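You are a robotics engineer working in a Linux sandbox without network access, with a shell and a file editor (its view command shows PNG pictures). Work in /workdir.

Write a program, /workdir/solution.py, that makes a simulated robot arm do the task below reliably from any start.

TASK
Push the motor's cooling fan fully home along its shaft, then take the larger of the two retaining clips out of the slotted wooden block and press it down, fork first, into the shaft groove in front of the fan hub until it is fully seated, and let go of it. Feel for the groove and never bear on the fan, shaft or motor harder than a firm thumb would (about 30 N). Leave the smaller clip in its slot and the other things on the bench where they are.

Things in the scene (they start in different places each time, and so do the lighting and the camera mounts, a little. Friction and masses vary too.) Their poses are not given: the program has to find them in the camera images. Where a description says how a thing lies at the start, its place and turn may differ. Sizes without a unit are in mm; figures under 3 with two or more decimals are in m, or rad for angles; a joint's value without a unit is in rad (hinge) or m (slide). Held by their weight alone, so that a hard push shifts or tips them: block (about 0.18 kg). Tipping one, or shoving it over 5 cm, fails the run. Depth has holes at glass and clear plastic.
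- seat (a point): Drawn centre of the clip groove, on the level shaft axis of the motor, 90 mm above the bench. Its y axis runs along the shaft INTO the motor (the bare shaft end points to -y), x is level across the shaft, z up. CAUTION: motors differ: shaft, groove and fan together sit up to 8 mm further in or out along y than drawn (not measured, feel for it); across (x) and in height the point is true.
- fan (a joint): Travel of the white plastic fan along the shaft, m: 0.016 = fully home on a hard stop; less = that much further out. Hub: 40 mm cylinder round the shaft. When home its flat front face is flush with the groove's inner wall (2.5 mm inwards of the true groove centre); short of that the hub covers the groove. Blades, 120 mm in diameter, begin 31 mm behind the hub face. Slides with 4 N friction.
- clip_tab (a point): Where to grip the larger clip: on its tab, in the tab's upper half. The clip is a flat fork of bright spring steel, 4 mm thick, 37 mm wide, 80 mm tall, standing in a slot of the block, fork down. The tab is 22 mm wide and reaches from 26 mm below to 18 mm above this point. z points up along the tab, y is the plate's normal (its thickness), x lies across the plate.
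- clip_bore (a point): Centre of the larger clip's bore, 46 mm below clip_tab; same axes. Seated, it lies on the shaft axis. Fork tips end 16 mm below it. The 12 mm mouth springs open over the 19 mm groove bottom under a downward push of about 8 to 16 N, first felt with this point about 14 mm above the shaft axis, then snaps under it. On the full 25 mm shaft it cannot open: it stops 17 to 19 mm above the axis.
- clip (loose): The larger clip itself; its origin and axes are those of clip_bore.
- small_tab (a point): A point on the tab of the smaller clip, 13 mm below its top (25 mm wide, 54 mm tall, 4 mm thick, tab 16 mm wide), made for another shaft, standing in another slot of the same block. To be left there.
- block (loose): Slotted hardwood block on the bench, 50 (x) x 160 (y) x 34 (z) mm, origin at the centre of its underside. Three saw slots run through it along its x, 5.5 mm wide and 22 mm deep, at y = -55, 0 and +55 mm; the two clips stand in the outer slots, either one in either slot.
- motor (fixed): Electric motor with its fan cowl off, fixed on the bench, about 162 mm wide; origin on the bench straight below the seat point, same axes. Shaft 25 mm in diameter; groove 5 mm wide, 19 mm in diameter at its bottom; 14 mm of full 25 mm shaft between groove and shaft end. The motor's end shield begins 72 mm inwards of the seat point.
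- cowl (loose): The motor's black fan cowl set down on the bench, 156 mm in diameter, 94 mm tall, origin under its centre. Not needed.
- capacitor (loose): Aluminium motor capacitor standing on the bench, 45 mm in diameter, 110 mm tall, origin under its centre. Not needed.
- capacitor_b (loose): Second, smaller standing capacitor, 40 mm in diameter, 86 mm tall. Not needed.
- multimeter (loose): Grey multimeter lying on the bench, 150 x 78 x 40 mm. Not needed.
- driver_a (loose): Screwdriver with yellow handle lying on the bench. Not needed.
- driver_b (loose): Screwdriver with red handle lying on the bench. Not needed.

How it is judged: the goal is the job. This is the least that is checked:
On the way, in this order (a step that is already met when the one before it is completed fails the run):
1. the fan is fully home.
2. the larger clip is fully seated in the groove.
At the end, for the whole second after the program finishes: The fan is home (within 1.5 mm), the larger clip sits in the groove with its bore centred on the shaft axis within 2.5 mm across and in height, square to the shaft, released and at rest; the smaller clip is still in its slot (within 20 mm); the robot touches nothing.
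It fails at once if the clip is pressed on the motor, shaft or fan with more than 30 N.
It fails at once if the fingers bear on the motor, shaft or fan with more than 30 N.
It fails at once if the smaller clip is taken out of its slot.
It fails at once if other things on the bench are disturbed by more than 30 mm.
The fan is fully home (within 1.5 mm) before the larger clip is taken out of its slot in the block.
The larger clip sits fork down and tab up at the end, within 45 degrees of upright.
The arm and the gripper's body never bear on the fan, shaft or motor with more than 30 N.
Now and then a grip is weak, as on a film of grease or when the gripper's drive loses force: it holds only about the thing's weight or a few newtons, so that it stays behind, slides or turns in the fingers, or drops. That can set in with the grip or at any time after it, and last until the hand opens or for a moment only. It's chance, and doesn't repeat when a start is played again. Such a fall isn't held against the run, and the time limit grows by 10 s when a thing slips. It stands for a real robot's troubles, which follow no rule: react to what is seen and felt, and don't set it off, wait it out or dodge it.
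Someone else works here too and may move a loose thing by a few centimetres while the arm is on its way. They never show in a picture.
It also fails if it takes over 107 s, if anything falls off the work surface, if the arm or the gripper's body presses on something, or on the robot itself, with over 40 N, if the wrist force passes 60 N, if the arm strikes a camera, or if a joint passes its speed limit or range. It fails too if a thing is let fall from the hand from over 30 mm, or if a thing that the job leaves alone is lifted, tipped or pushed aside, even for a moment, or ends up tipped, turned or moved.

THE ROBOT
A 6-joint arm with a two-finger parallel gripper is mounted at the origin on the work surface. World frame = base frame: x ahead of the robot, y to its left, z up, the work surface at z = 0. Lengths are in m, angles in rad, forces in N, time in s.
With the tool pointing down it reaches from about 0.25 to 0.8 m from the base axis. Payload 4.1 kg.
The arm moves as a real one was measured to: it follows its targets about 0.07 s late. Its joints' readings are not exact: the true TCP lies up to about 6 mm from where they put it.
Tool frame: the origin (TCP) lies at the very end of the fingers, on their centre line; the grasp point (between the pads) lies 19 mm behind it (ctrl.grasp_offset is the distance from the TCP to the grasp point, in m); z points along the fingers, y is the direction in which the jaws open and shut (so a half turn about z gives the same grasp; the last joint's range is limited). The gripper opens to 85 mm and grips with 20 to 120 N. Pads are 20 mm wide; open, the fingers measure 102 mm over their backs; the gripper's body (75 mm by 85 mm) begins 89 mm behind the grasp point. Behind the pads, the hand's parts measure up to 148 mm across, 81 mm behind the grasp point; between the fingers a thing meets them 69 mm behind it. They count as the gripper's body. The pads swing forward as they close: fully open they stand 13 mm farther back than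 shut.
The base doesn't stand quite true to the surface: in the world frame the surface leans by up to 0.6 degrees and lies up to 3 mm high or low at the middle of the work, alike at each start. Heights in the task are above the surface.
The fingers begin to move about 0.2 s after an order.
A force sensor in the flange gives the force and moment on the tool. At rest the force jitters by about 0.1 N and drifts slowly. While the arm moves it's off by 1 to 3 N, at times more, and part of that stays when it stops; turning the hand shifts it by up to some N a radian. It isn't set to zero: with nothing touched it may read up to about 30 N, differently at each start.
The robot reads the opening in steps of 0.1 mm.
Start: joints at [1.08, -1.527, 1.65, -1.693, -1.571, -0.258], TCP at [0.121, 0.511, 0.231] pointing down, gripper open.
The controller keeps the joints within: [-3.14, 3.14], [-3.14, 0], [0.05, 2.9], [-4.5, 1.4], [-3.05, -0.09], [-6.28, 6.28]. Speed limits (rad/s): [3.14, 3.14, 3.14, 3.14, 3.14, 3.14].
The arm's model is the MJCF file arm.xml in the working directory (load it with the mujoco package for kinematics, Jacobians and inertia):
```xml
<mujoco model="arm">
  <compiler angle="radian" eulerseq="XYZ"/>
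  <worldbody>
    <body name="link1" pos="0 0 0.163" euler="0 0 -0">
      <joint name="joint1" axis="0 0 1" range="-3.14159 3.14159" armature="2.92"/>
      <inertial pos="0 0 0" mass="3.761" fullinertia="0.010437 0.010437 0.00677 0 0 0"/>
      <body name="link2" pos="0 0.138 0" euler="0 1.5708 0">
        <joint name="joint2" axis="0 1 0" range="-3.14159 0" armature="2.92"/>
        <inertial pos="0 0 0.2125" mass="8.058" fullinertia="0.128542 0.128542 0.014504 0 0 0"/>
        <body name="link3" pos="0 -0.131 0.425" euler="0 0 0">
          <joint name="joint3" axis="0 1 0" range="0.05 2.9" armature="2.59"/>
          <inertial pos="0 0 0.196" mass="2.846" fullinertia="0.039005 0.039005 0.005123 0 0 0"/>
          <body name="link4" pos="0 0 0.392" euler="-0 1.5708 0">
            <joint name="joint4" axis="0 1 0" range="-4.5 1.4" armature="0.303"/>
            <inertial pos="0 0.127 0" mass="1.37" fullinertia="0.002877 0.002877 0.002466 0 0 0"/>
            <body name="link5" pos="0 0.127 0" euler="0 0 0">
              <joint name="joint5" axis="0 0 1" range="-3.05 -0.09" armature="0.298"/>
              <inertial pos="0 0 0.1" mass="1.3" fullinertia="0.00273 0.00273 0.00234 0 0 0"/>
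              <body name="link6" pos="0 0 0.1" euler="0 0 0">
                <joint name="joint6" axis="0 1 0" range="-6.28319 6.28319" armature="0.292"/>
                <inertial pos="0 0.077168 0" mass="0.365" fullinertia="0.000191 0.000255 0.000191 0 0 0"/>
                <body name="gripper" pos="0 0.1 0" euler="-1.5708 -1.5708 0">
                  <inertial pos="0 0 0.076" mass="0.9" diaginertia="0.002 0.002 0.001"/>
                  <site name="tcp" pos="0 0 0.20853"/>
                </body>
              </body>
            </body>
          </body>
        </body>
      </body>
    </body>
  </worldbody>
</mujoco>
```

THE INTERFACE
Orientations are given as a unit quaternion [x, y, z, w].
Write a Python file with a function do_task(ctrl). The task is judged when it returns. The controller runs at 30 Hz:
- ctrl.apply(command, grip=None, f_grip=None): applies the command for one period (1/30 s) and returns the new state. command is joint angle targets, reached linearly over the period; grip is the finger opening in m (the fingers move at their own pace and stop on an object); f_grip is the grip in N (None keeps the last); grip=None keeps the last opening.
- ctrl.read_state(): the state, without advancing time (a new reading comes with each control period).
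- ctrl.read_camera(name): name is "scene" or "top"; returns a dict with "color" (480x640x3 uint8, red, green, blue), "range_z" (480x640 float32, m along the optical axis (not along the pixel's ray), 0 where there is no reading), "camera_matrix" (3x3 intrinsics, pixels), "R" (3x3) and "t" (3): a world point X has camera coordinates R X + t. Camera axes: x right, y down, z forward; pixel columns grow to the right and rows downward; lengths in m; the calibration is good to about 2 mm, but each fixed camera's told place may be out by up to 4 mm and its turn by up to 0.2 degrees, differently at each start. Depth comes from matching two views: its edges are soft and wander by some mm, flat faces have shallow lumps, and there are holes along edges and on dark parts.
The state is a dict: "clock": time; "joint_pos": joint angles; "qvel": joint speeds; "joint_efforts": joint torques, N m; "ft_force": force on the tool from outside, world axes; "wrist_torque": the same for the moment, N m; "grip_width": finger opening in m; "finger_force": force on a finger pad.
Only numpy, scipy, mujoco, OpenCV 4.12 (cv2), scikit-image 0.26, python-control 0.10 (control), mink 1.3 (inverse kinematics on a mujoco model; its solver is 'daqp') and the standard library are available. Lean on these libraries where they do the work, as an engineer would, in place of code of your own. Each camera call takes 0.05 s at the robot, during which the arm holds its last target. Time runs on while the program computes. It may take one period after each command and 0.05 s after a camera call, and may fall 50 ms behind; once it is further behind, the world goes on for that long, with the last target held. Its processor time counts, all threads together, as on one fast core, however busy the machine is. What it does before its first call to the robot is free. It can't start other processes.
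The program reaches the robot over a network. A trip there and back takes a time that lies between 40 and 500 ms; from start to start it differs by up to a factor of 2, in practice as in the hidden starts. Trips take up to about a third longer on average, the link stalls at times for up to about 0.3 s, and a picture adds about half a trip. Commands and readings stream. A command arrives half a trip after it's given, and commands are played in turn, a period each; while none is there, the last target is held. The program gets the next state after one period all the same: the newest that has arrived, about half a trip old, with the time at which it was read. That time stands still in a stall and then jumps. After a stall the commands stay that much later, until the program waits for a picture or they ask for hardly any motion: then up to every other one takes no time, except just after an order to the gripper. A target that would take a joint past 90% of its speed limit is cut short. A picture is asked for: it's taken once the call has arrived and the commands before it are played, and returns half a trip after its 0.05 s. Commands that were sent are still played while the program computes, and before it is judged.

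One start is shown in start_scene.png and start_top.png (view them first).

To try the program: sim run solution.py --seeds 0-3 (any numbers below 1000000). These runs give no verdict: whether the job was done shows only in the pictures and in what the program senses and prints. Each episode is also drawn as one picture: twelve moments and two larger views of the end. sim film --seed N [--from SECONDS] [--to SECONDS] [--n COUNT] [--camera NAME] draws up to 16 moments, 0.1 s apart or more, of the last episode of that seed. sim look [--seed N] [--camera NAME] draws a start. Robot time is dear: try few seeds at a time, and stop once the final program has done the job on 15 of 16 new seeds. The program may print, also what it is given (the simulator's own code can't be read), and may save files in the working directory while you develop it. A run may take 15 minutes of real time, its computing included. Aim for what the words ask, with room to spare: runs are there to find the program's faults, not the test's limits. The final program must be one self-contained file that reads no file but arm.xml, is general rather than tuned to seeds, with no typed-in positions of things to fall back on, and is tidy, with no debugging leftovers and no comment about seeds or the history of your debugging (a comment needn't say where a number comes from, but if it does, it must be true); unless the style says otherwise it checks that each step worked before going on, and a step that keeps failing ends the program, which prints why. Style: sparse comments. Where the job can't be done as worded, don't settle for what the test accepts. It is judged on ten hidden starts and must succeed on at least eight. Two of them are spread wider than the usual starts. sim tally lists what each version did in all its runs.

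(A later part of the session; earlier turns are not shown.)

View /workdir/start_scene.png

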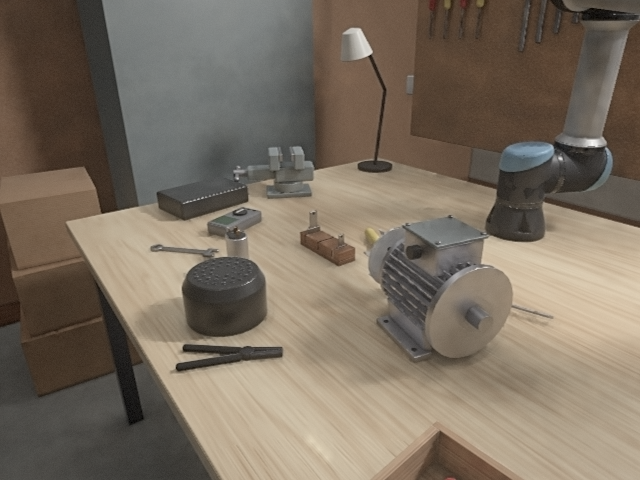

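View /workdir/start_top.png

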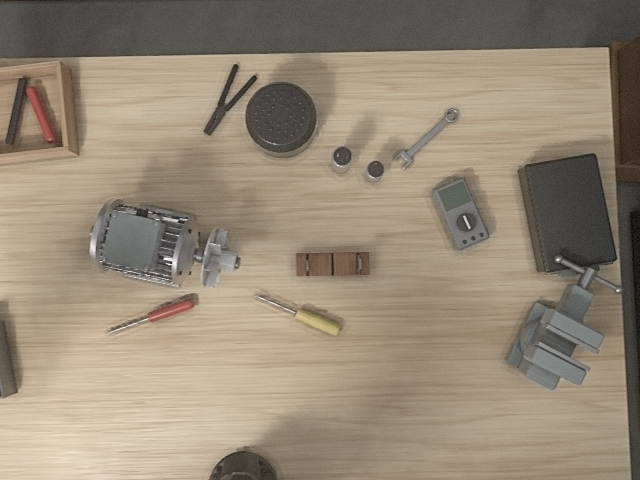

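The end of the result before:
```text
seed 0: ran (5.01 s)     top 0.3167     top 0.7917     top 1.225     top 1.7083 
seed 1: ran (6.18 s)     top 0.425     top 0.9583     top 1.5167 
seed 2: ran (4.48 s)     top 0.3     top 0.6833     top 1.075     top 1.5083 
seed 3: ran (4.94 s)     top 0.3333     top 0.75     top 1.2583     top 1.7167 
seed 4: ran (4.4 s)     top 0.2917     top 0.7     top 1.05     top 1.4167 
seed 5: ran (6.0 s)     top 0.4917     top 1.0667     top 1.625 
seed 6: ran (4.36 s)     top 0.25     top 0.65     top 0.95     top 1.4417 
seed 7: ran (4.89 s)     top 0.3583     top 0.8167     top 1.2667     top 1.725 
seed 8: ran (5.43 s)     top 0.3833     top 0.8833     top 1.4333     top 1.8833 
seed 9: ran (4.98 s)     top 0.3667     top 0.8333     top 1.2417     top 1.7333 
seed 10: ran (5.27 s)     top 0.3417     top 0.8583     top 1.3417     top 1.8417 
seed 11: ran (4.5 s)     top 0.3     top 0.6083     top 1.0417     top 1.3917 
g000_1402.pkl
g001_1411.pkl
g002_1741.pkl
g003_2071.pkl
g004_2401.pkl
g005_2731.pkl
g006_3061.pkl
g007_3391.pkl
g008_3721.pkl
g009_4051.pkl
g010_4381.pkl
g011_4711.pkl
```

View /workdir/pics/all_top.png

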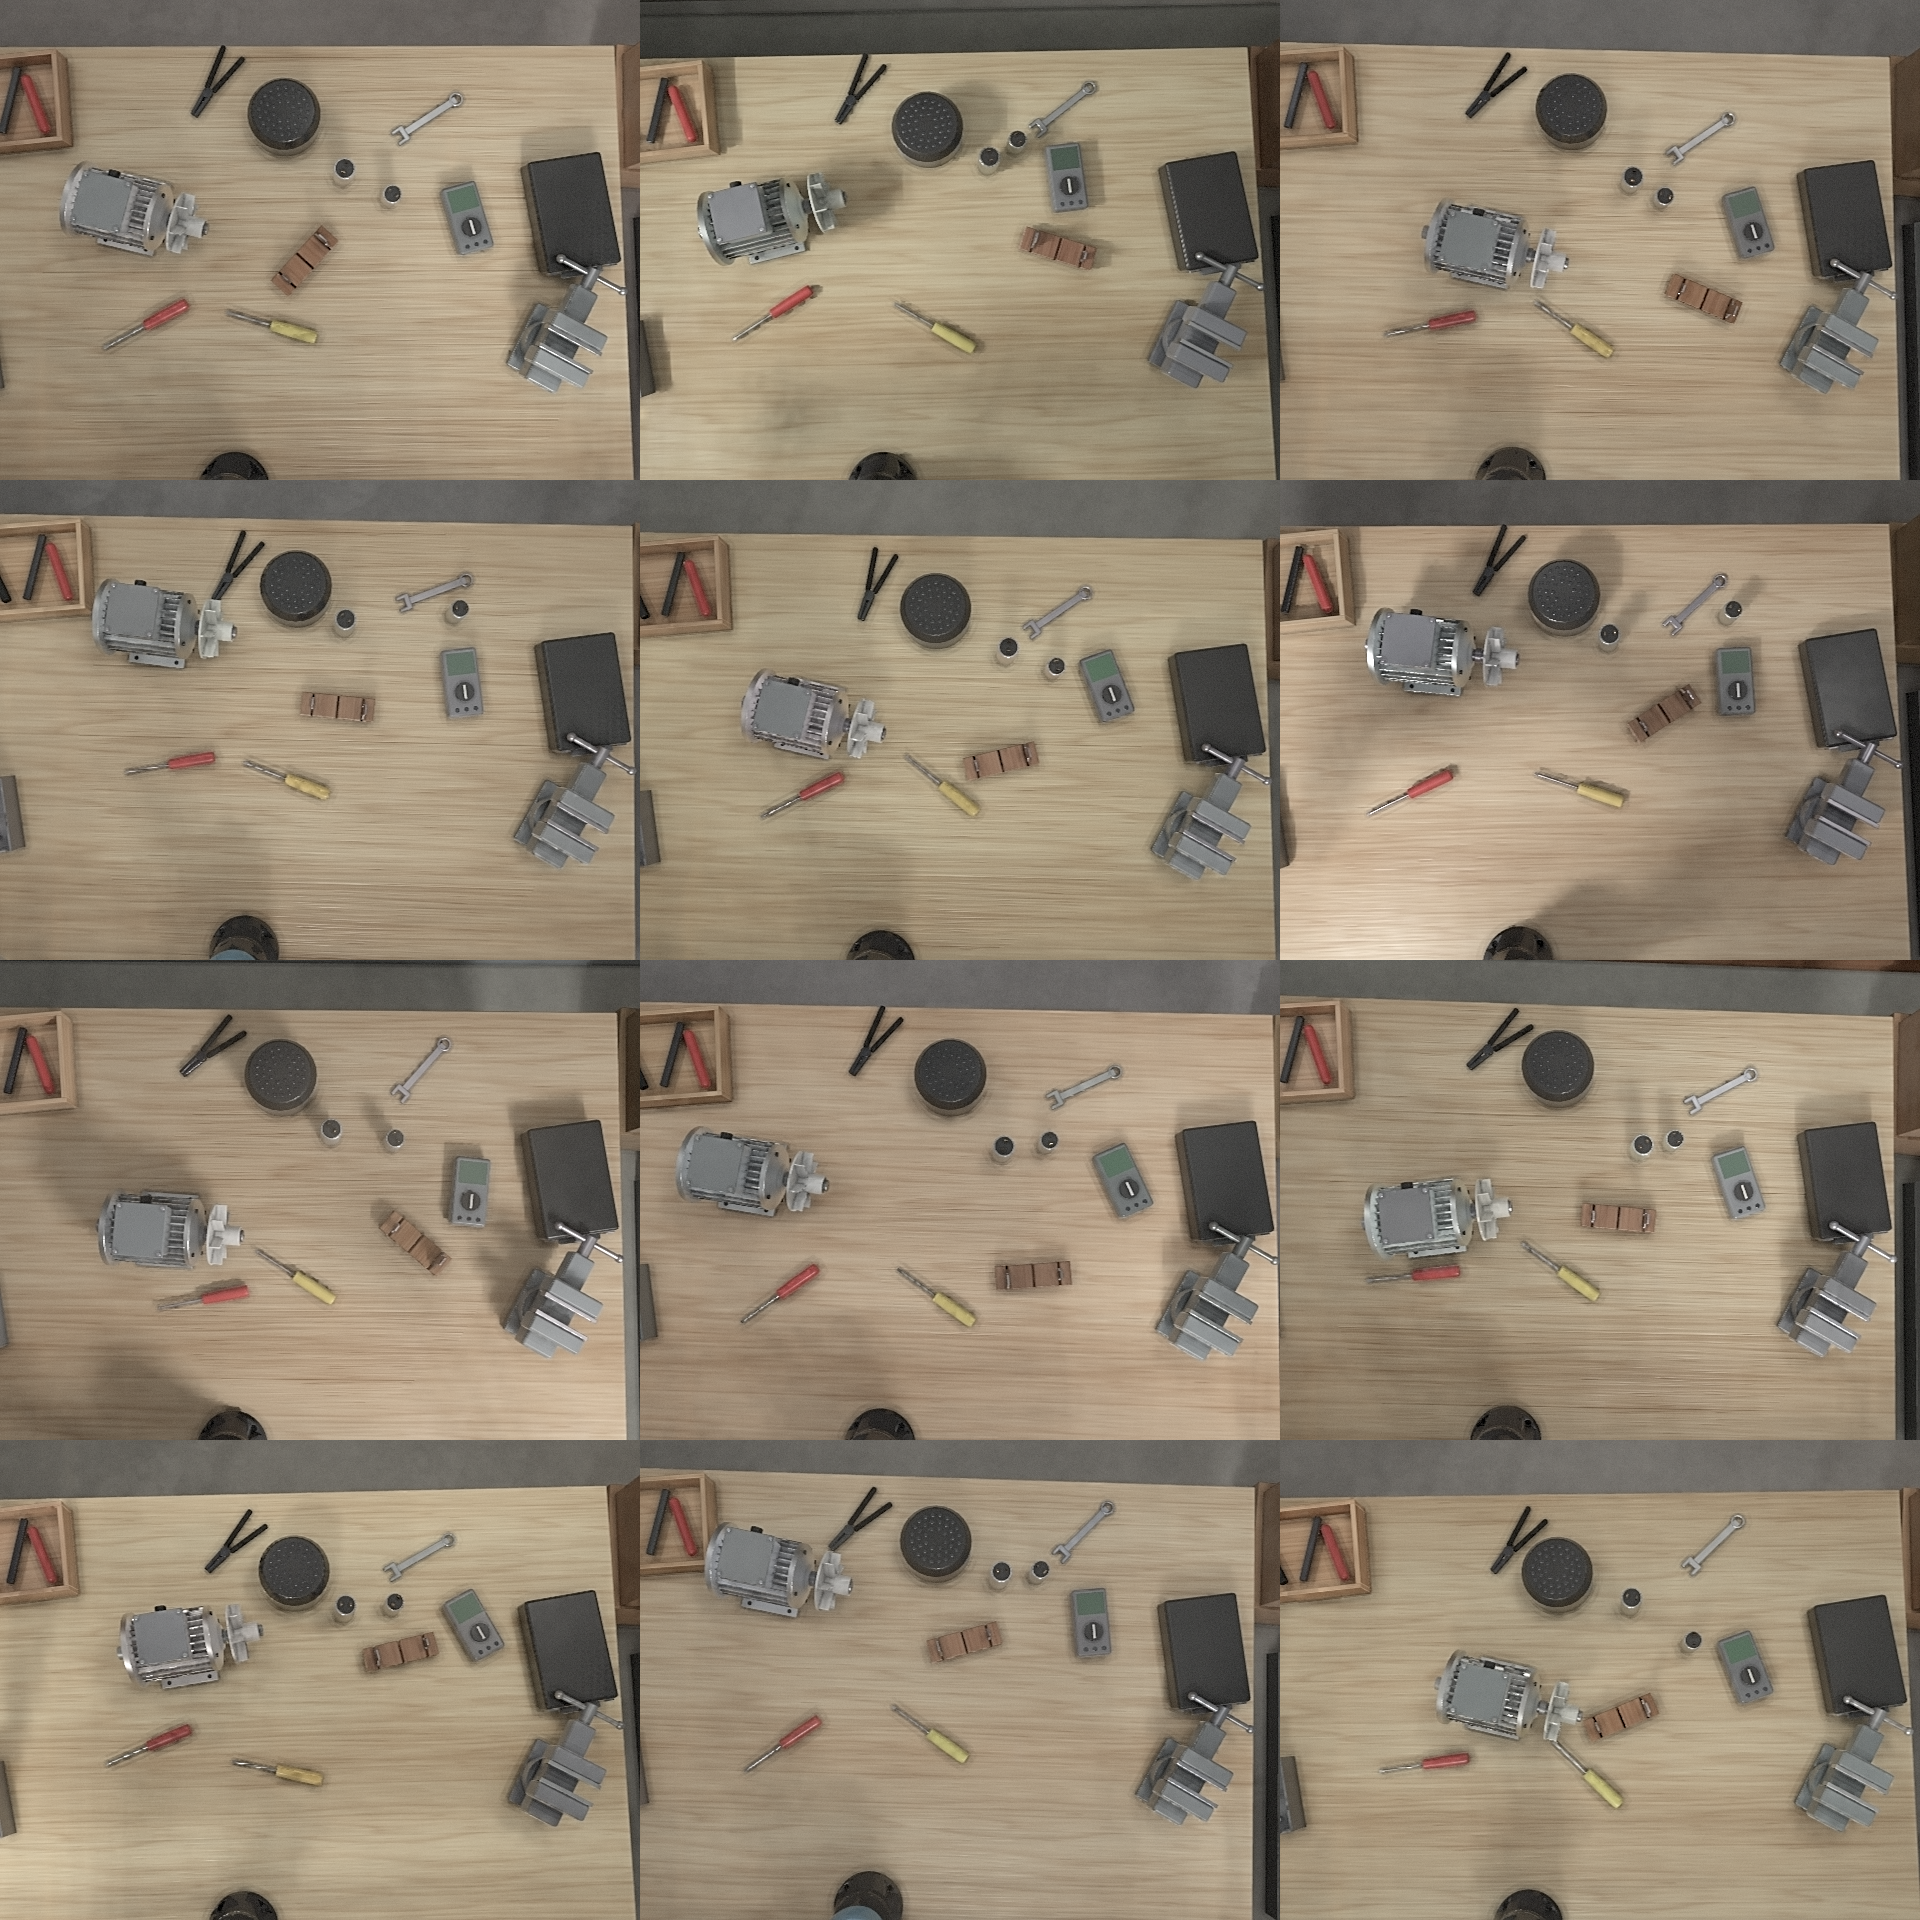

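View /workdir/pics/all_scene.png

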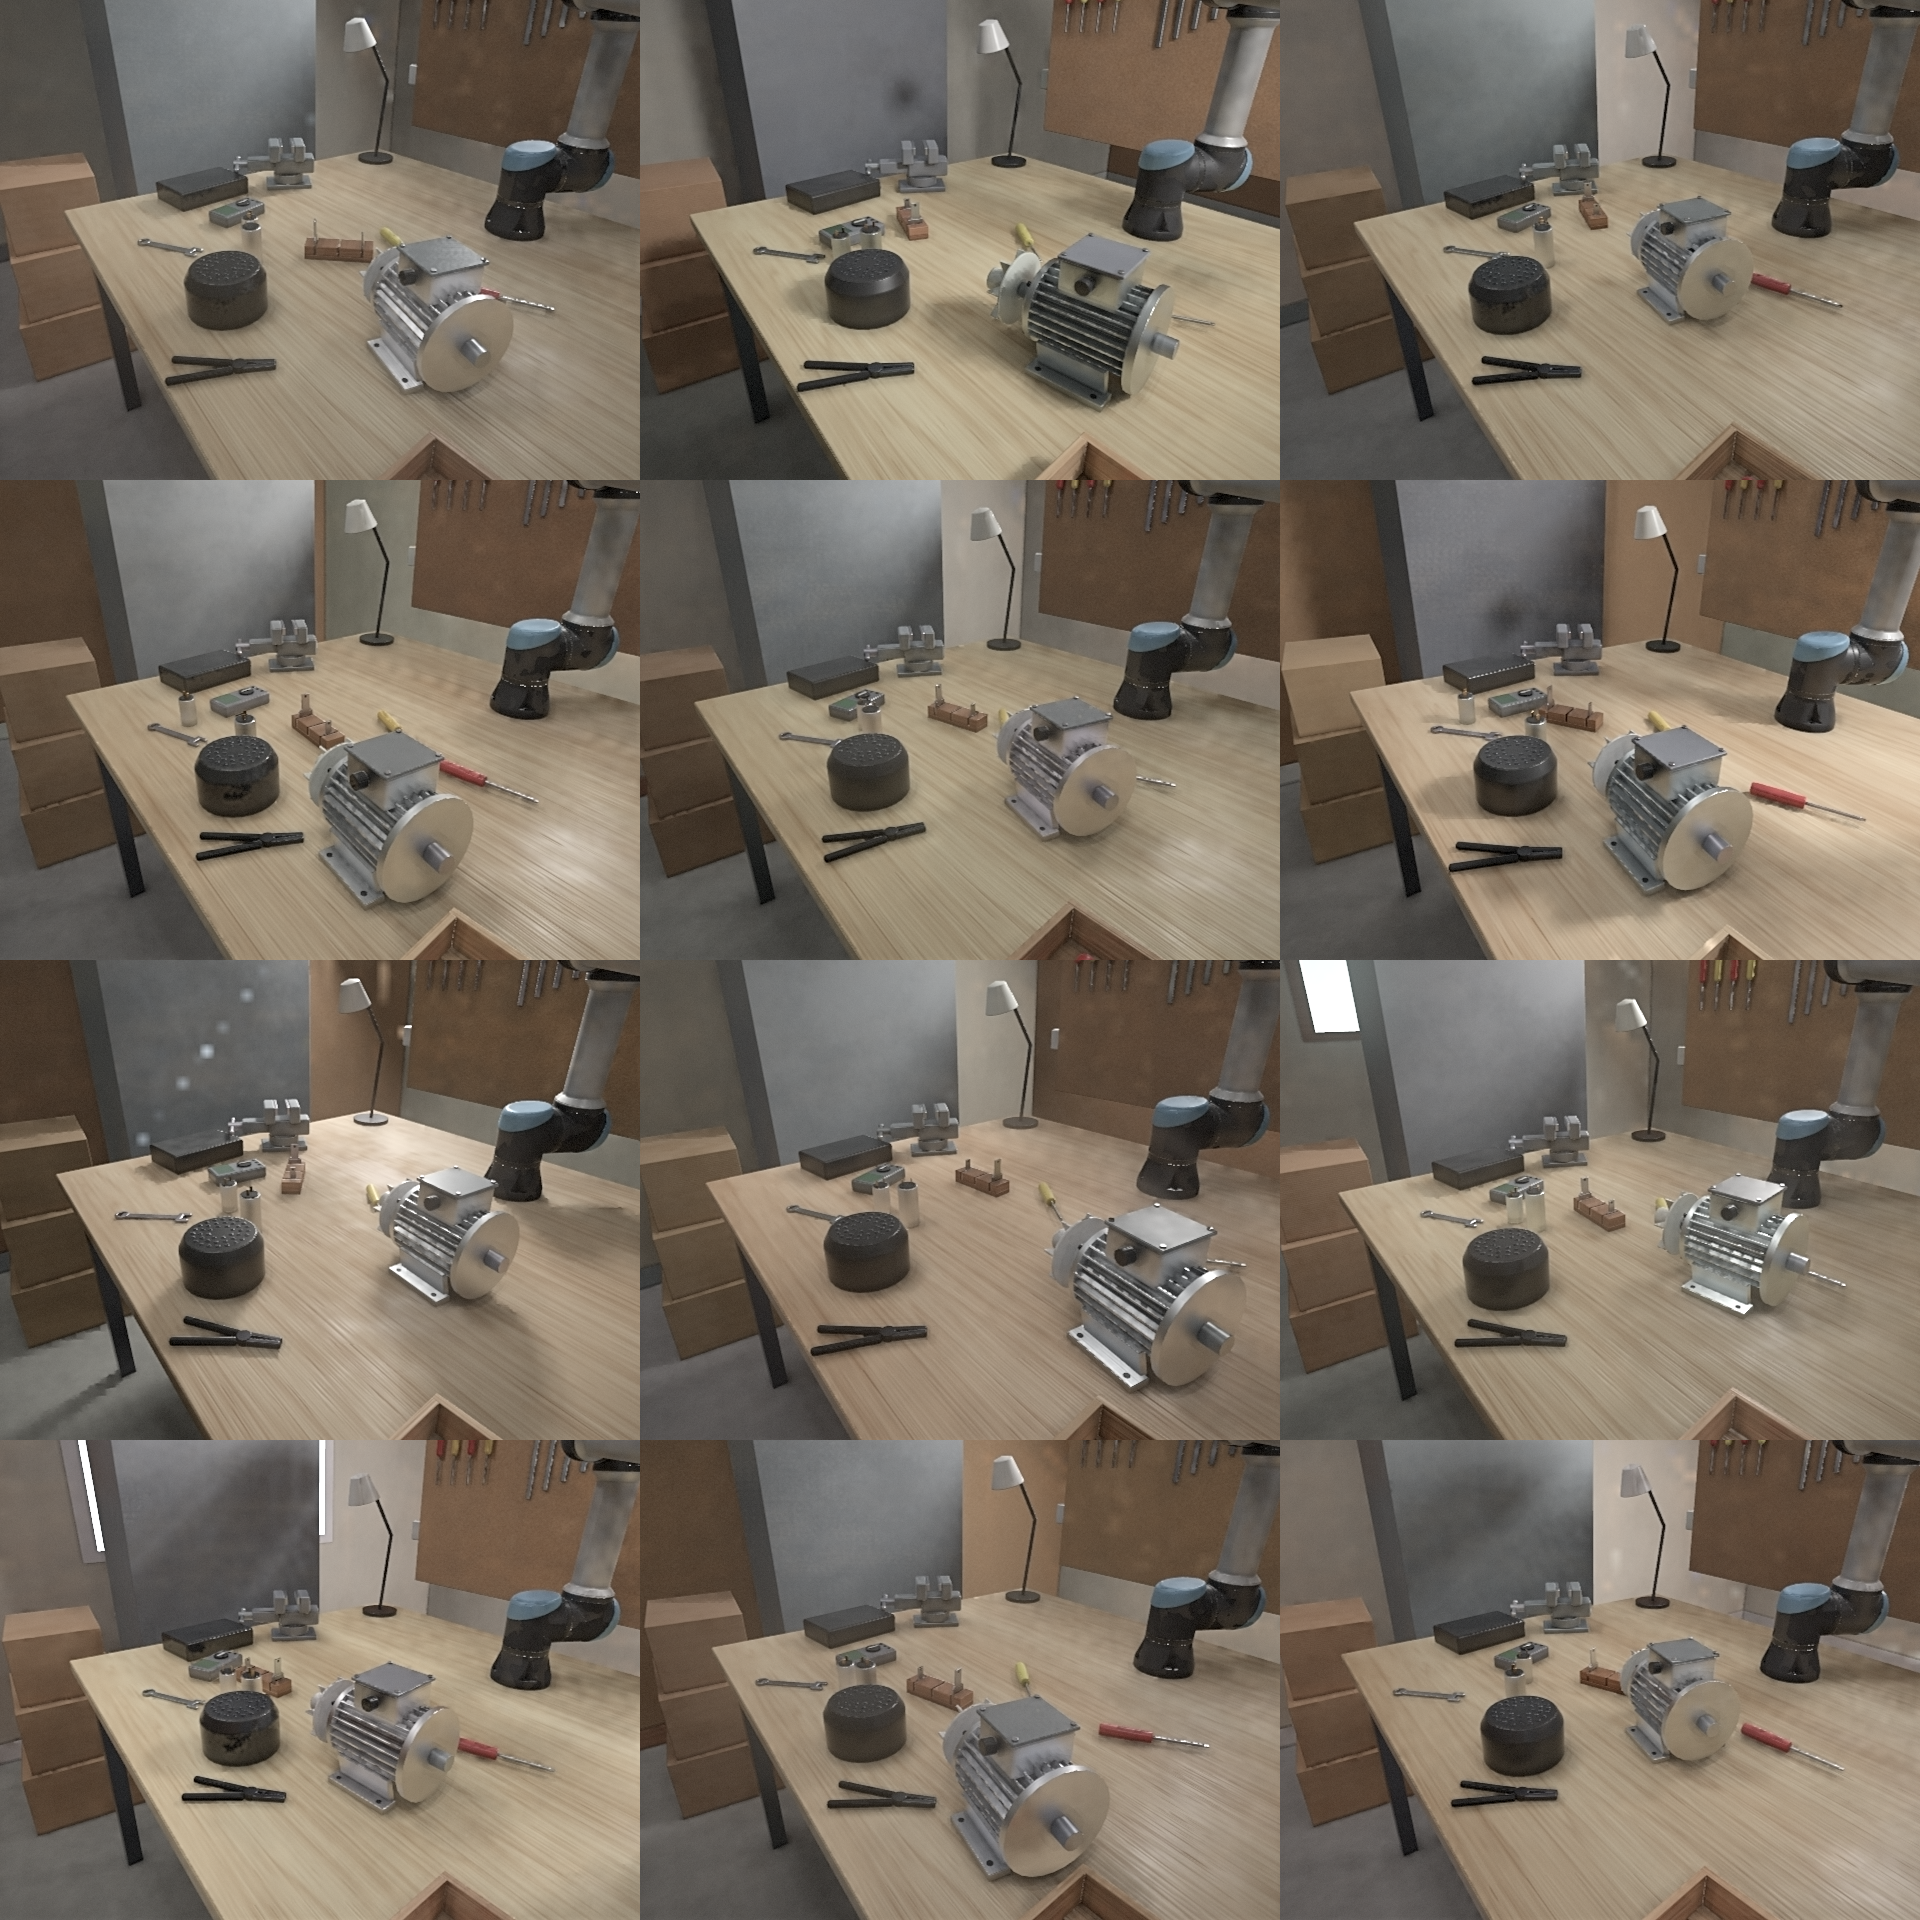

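```bash
cd /workdir; cat > dev/z.py <<'E'
import pickle,glob,cv2,numpy as np
fs=sorted(glob.glob('data/g*'))
def cloud(c):
    K=c['camera_matrix'];z=c['range_z'];v,u=np.mgrid[:480,:640]
    P=np.stack([(u-K[0,2])/K[0,0]*z,(v-K[1,2])/K[1,1]*z,z],-1)
    W=(P-c['t'])@c['R']; W[z==0]=np.nan; return W
def col(h,lo,hi):
    im=cv2.applyColorMap(np.clip((np.nan_to_num(h)-lo)/(hi-lo)*255,0,255).astype('u1'),cv2.COLORMAP_TURBO); im[np.isnan(h)]=0; return im
if __name__=='__main__':
  rows=[]
  for i,(u,v) in ((0,(50,140)),(11,(140,190)),(7,(30,140))):
    d=pickle.load(open(fs[i],'rb'))['top']
    sl=np.s_[v:v+130,u:u+190]
    r=[d[0]['color'][sl][:,:,::-1],col(cloud(d[0])[...,2][sl],0,.23),col(cloud(d[1])[...,2][sl],0,.23)]
    rows.append(np.hstack([cv2.resize(x,None,fx=3.5,fy=3.5,interpolation=cv2.INTER_NEAREST) for x in r]))
  cv2.imwrite('pics/z.png',np.vstack(rows))
  rows=[]
  for i,(u,v) in ((0,(305,260)),(11,(340,275)),(7,(393,315)),(9,(400,212))):
    d=pickle.load(open(fs[i],'rb'))['top']
    sl=np.s_[v-40:v+40,u-50:u+50]
    r=[d[0]['color'][sl][:,:,::-1],np.mean([x['color'][sl][:,:,::-1] for x in d],0).astype('u1'),col(cloud(d[0])[...,2][sl],0,.1),col(cloud(d[1])[...,2][sl],0,.1)]
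    rows.append(np.hstack([cv2.resize(x,None,fx=5,fy=5,interpolation=cv2.INTER_NEAREST) for x in r]))
  cv2.imwrite('pics/z2.png',np.vstack(rows))
  rows=[]
  for i,(u,v) in ((0,(340,240)),(11,(325,230)),(7,(340,215)),(9,(260,232))):
    d=pickle.load(open(fs[i],'rb'))['scene']
    sl=np.s_[v-40:v+40,u-50:u+50]
    r=[d[0]['color'][sl][:,:,::-1],np.mean([x['color'][sl][:,:,::-1] for x in d],0).astype('u1'),col(cloud(d[0])[...,2][sl],0,.1),col(cloud(d[1])[...,2][sl],0,.1)]
    rows.append(np.hstack([cv2.resize(x,None,fx=5,fy=5,interpolation=cv2.INTER_NEAREST) for x in r]))
  cv2.imwrite('pics/z3.png',np.vstack(rows))
E
python dev/z.py
```

View /workdir/pics/z.png

View /workdir/pics/z2.png

View /workdir/pics/z3.png

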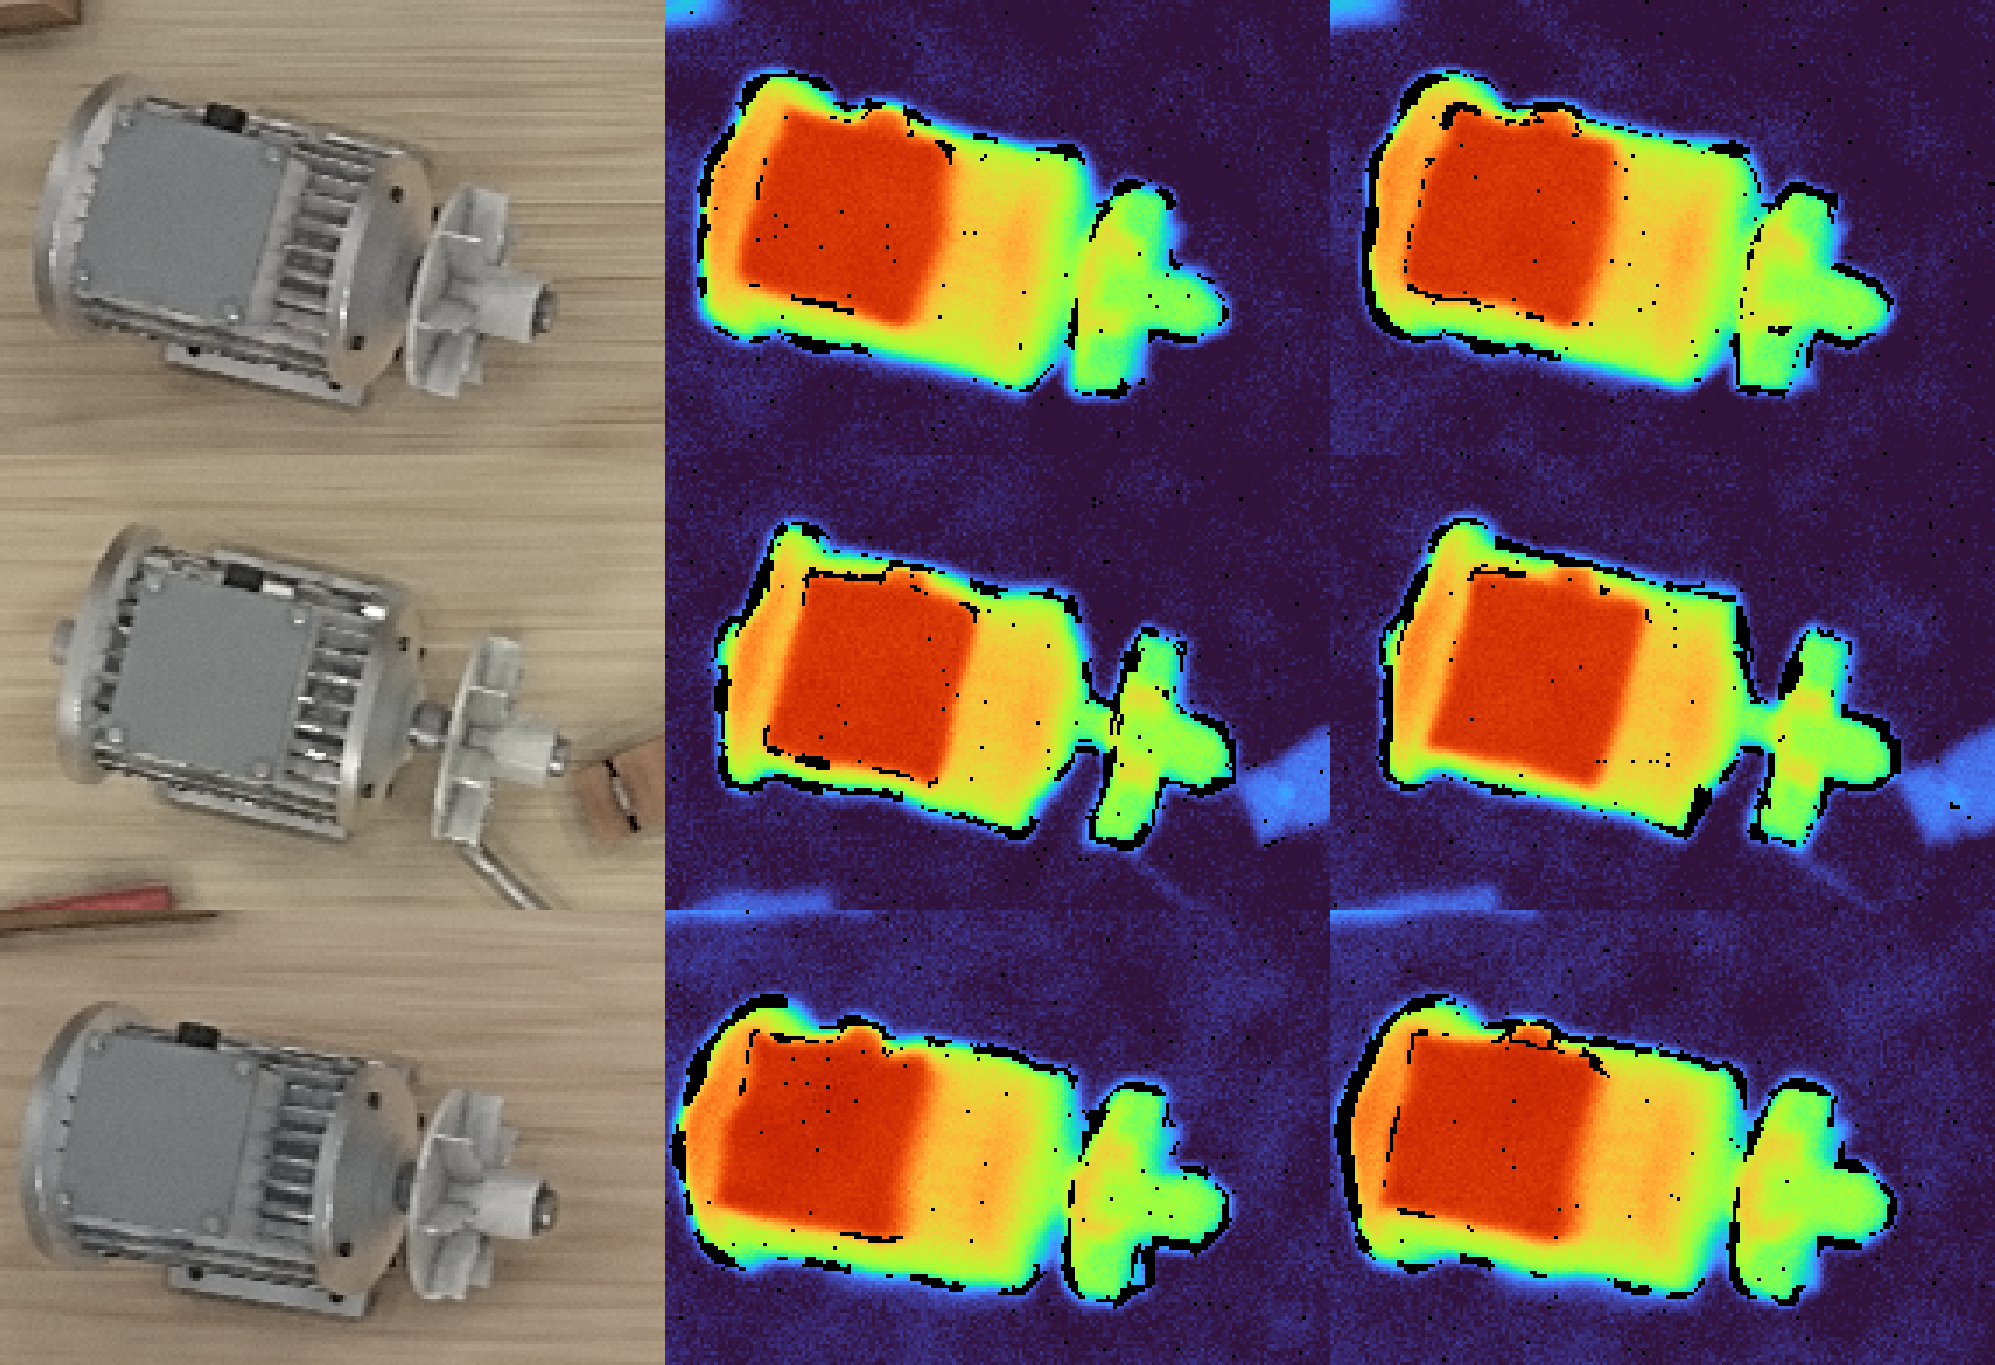

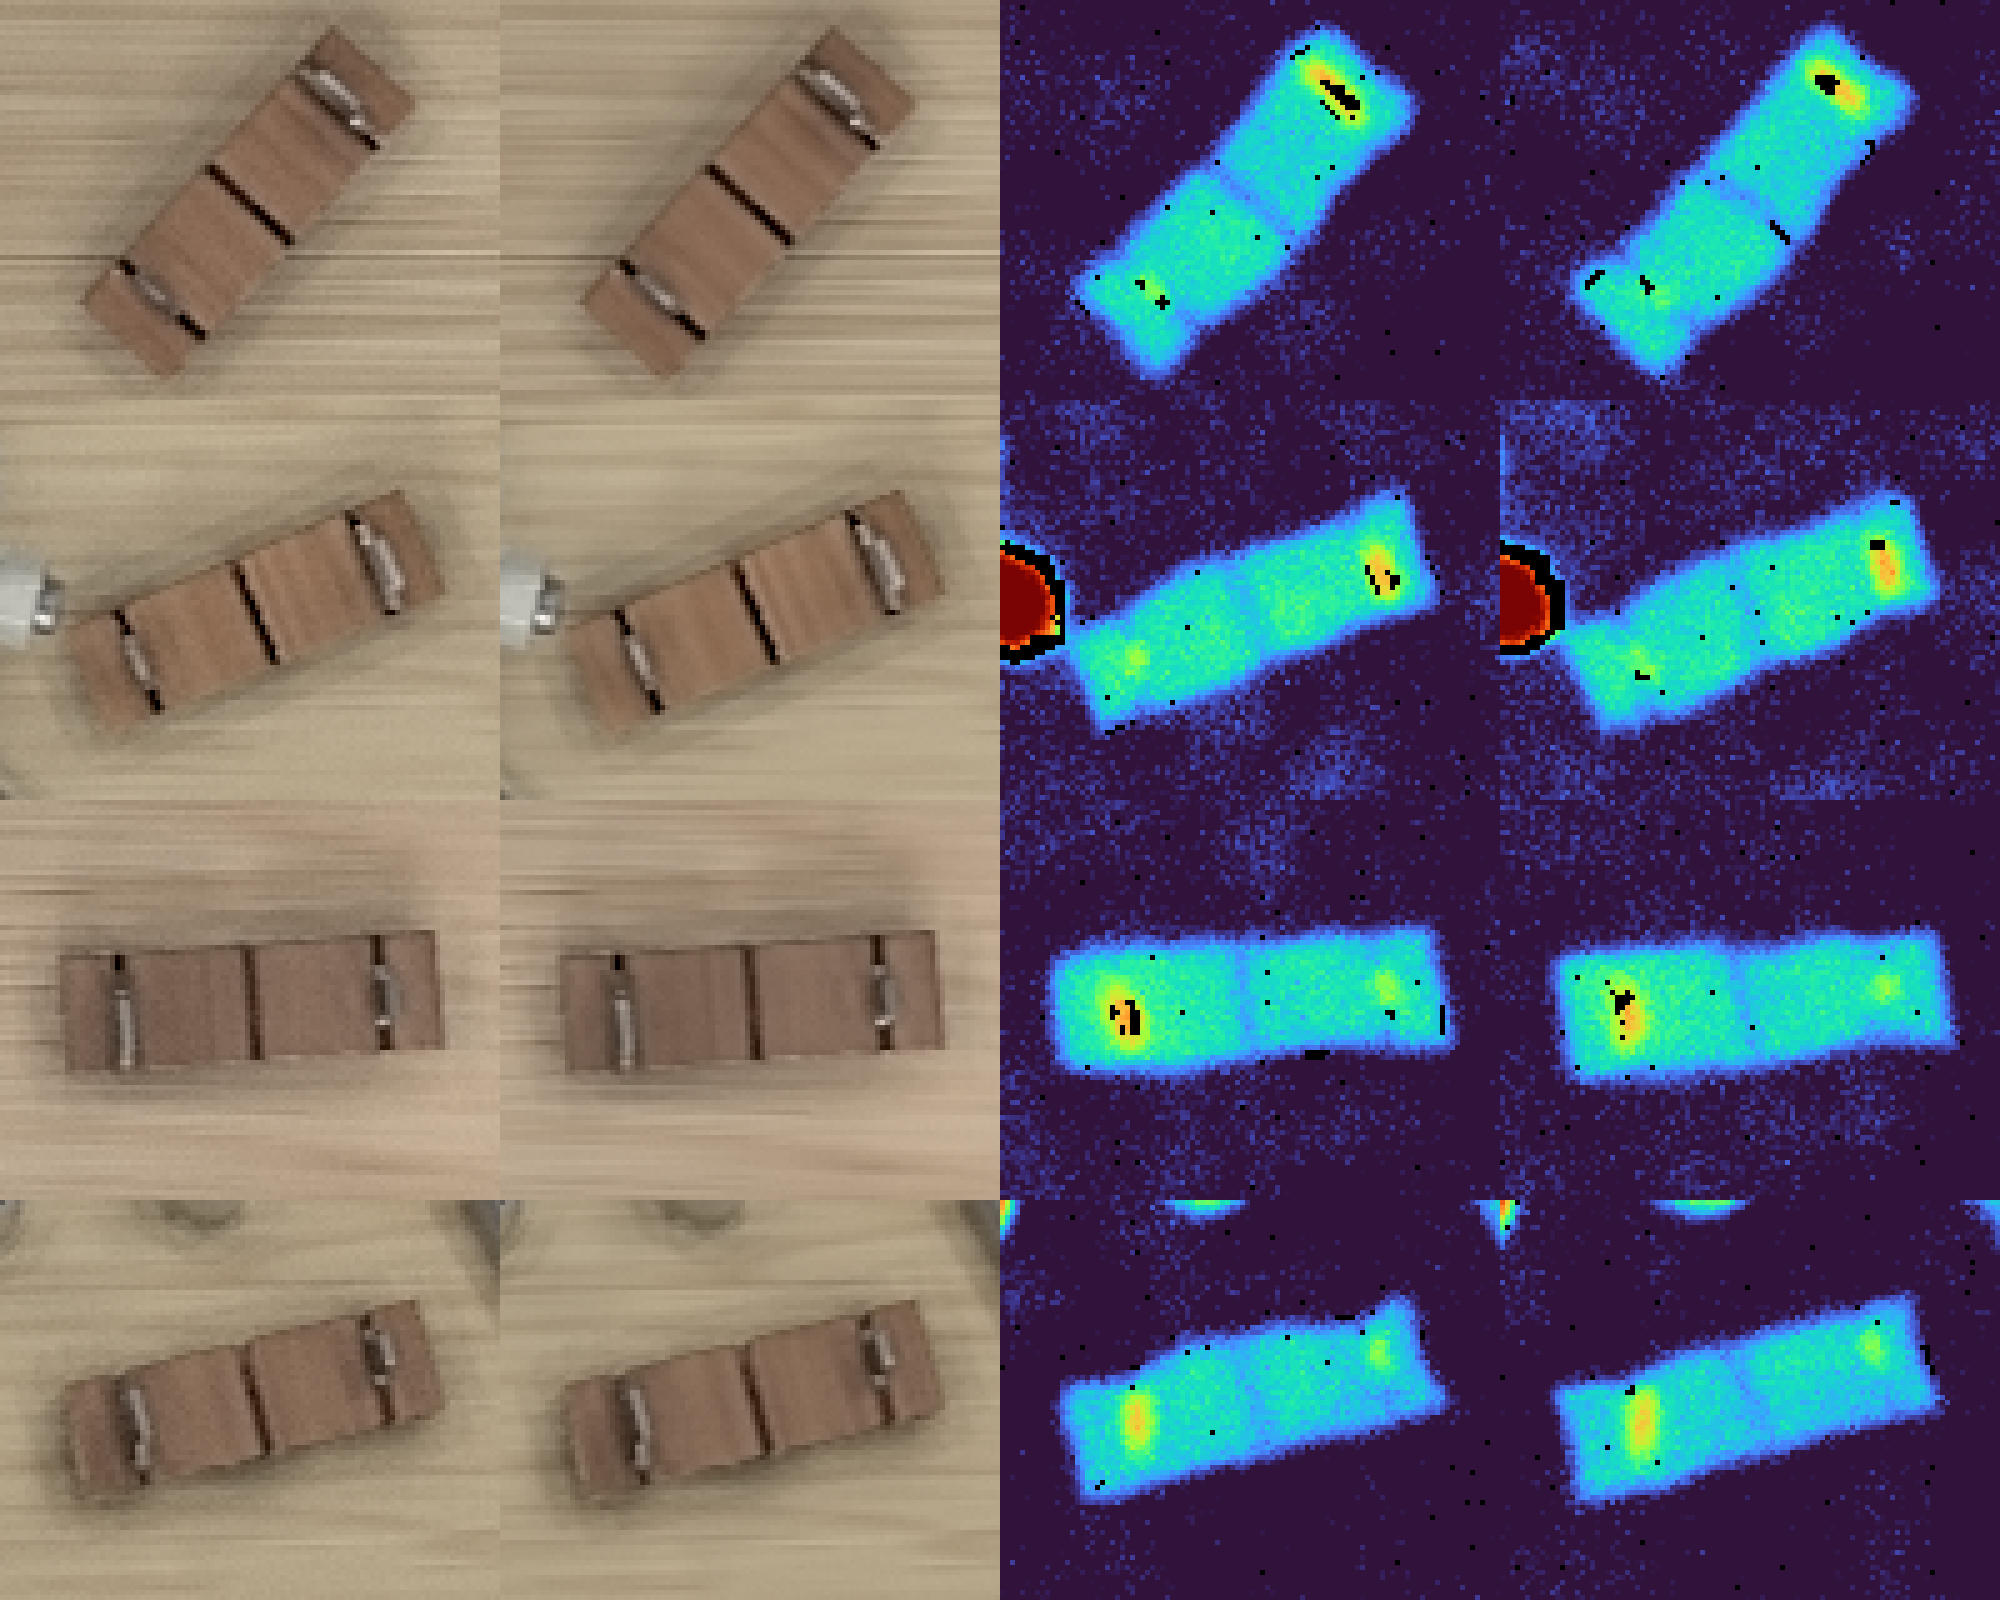

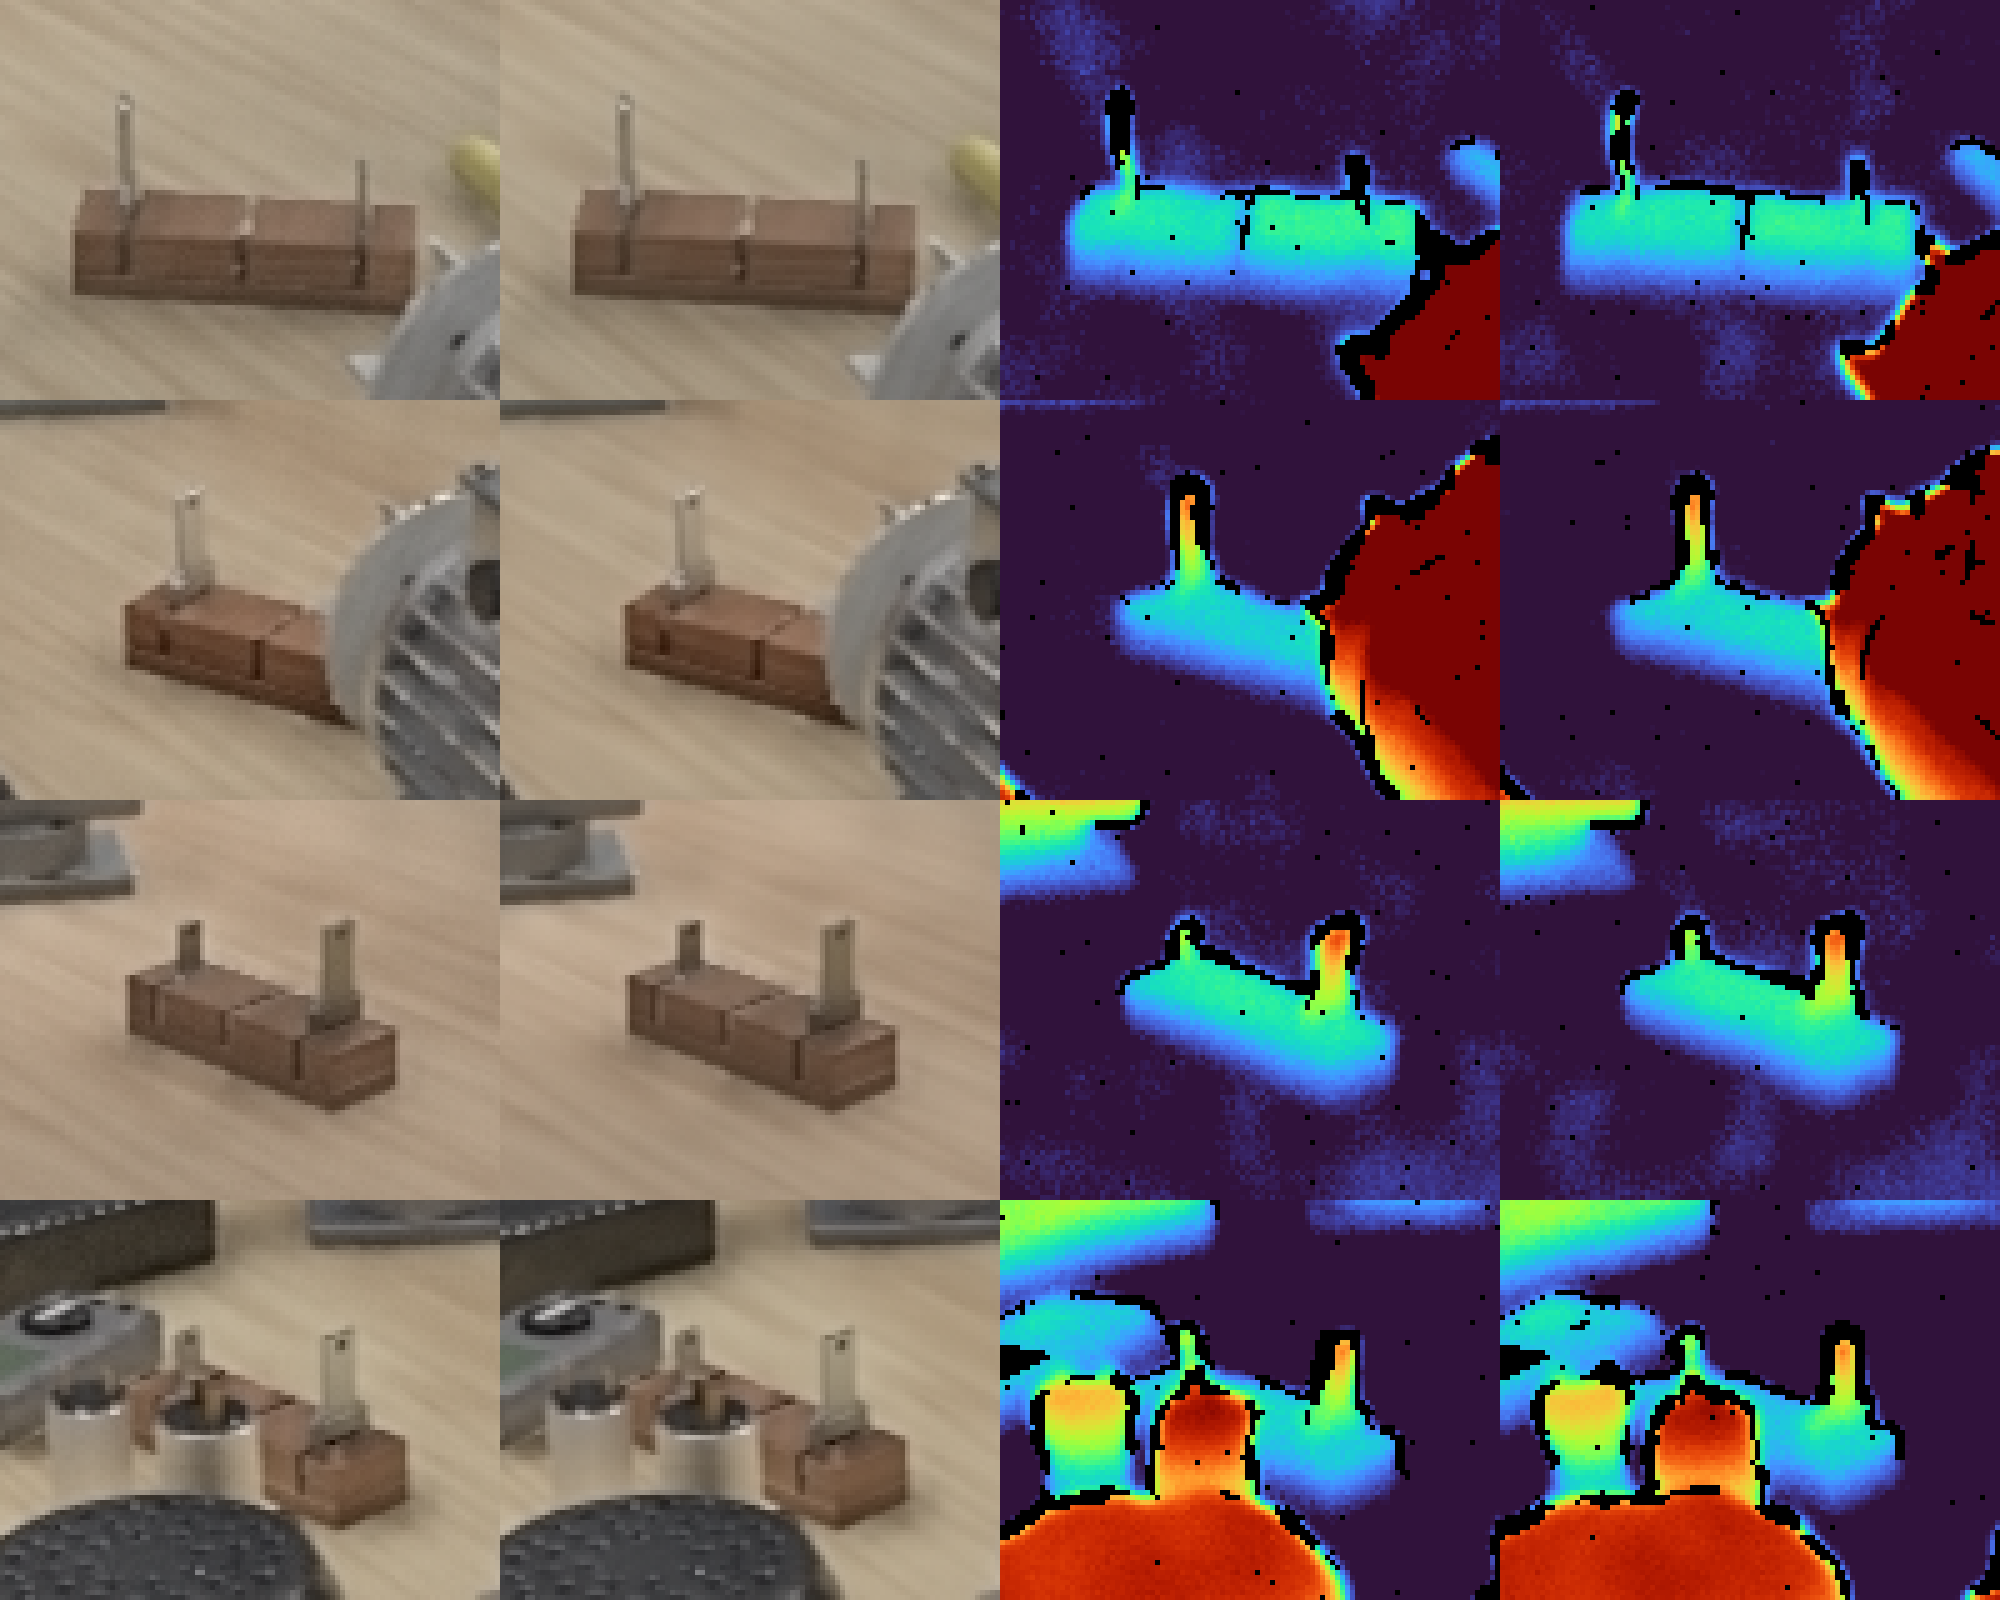

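```bash
cd /workdir; cat > dev/p0.py <<'E'
import pickle,glob,cv2,numpy as np,sys
sys.path.insert(0,'dev')
from z import cloud
fs=sorted(glob.glob('data/g*'))
for f in fs:
    d=pickle.load(open(f,'rb')); o=[]
    for n in ('top','scene'):
        W=cloud(d[n][0]).reshape(-1,3)[::7]; W=W[np.isfinite(W[:,2])]
        W=W[(abs(W[:,2])<.02)&(W[:,0]>.15)&(W[:,0]<.8)&(abs(W[:,1])<.5)]
        A=np.c_[W[:,0]-.5,W[:,1],np.ones(len(W))]; k=np.ones(len(W),bool)
        for t in (.01,.005,.004,.004):
            p=np.linalg.lstsq(A[k],W[k,2],rcond=None)[0]; k=abs(A@p-W[:,2])<t
        o+=list(p*1e3)
        if n=='top':
            W=cloud(d[n][0]).reshape(-1,3);W=W[(W[:,2]>.195)&(W[:,2]<.22)&(W[:,0]>.2)&(W[:,1]>-.2)]
            lid=np.median(W[:,2]-np.c_[W[:,0]-.5,W[:,1],np.ones(len(W))]@p)
    c=d['top'][0]
    print(np.round(o,1),round(lid*1e3,1),np.round(-c['R'].T@c['t'],3),round(c['camera_matrix'][0,0]))
E
python dev/p0.py
```

```text
[ 1.8 10.1 -1.2 -2.1 11.2  2. ] 199.1 [ 0.44  -0.186  1.296] 594
[-0.5 10.9 -1.1  2.2  8.8  0.2] 198.8 [ 0.424 -0.177  1.32 ] 594
[ 3.3  7.3  4.1  1.  10.5 -4.6] 198.9 [ 0.433 -0.159  1.325] 594
[ 1.7  6.8 -1.7  2.4  6.8 -0.7] 199.3 [ 0.448 -0.176  1.324] 594
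[ 1.5  9.9 -2.2 -1.7  7.2  6.1] 198.0 [ 0.426 -0.189  1.322] 594
[ 0.5  8.5 -2.7  0.4  5.8  4. ] 199.5 [ 0.435 -0.165  1.31 ] 594
[ 1.9  6.7 -2.7  3.1 10.4 -1.1] 199.9 [ 0.462 -0.191  1.311] 594
[ 4.4  7.1  2.  -0.1  8.4  2.4] 198.7 [ 0.424 -0.185  1.302] 594
[-0.4  7.3  3.3  3.5  6.   0.6] 199.0 [ 0.454 -0.167  1.315] 594
[ 1.9  7.7 -1.5  2.8 11.2 -2.5] 199.8 [ 0.433 -0.178  1.323] 594
[ 0.7 10.4 -2.1  3.4 10.1 -2.6] 198.8 [ 0.46  -0.183  1.328] 594
[ 0.2  8.1  1.5 -0.6  7.9 -0.9] 198.6 [ 0.432 -0.184  1.329] 594
```

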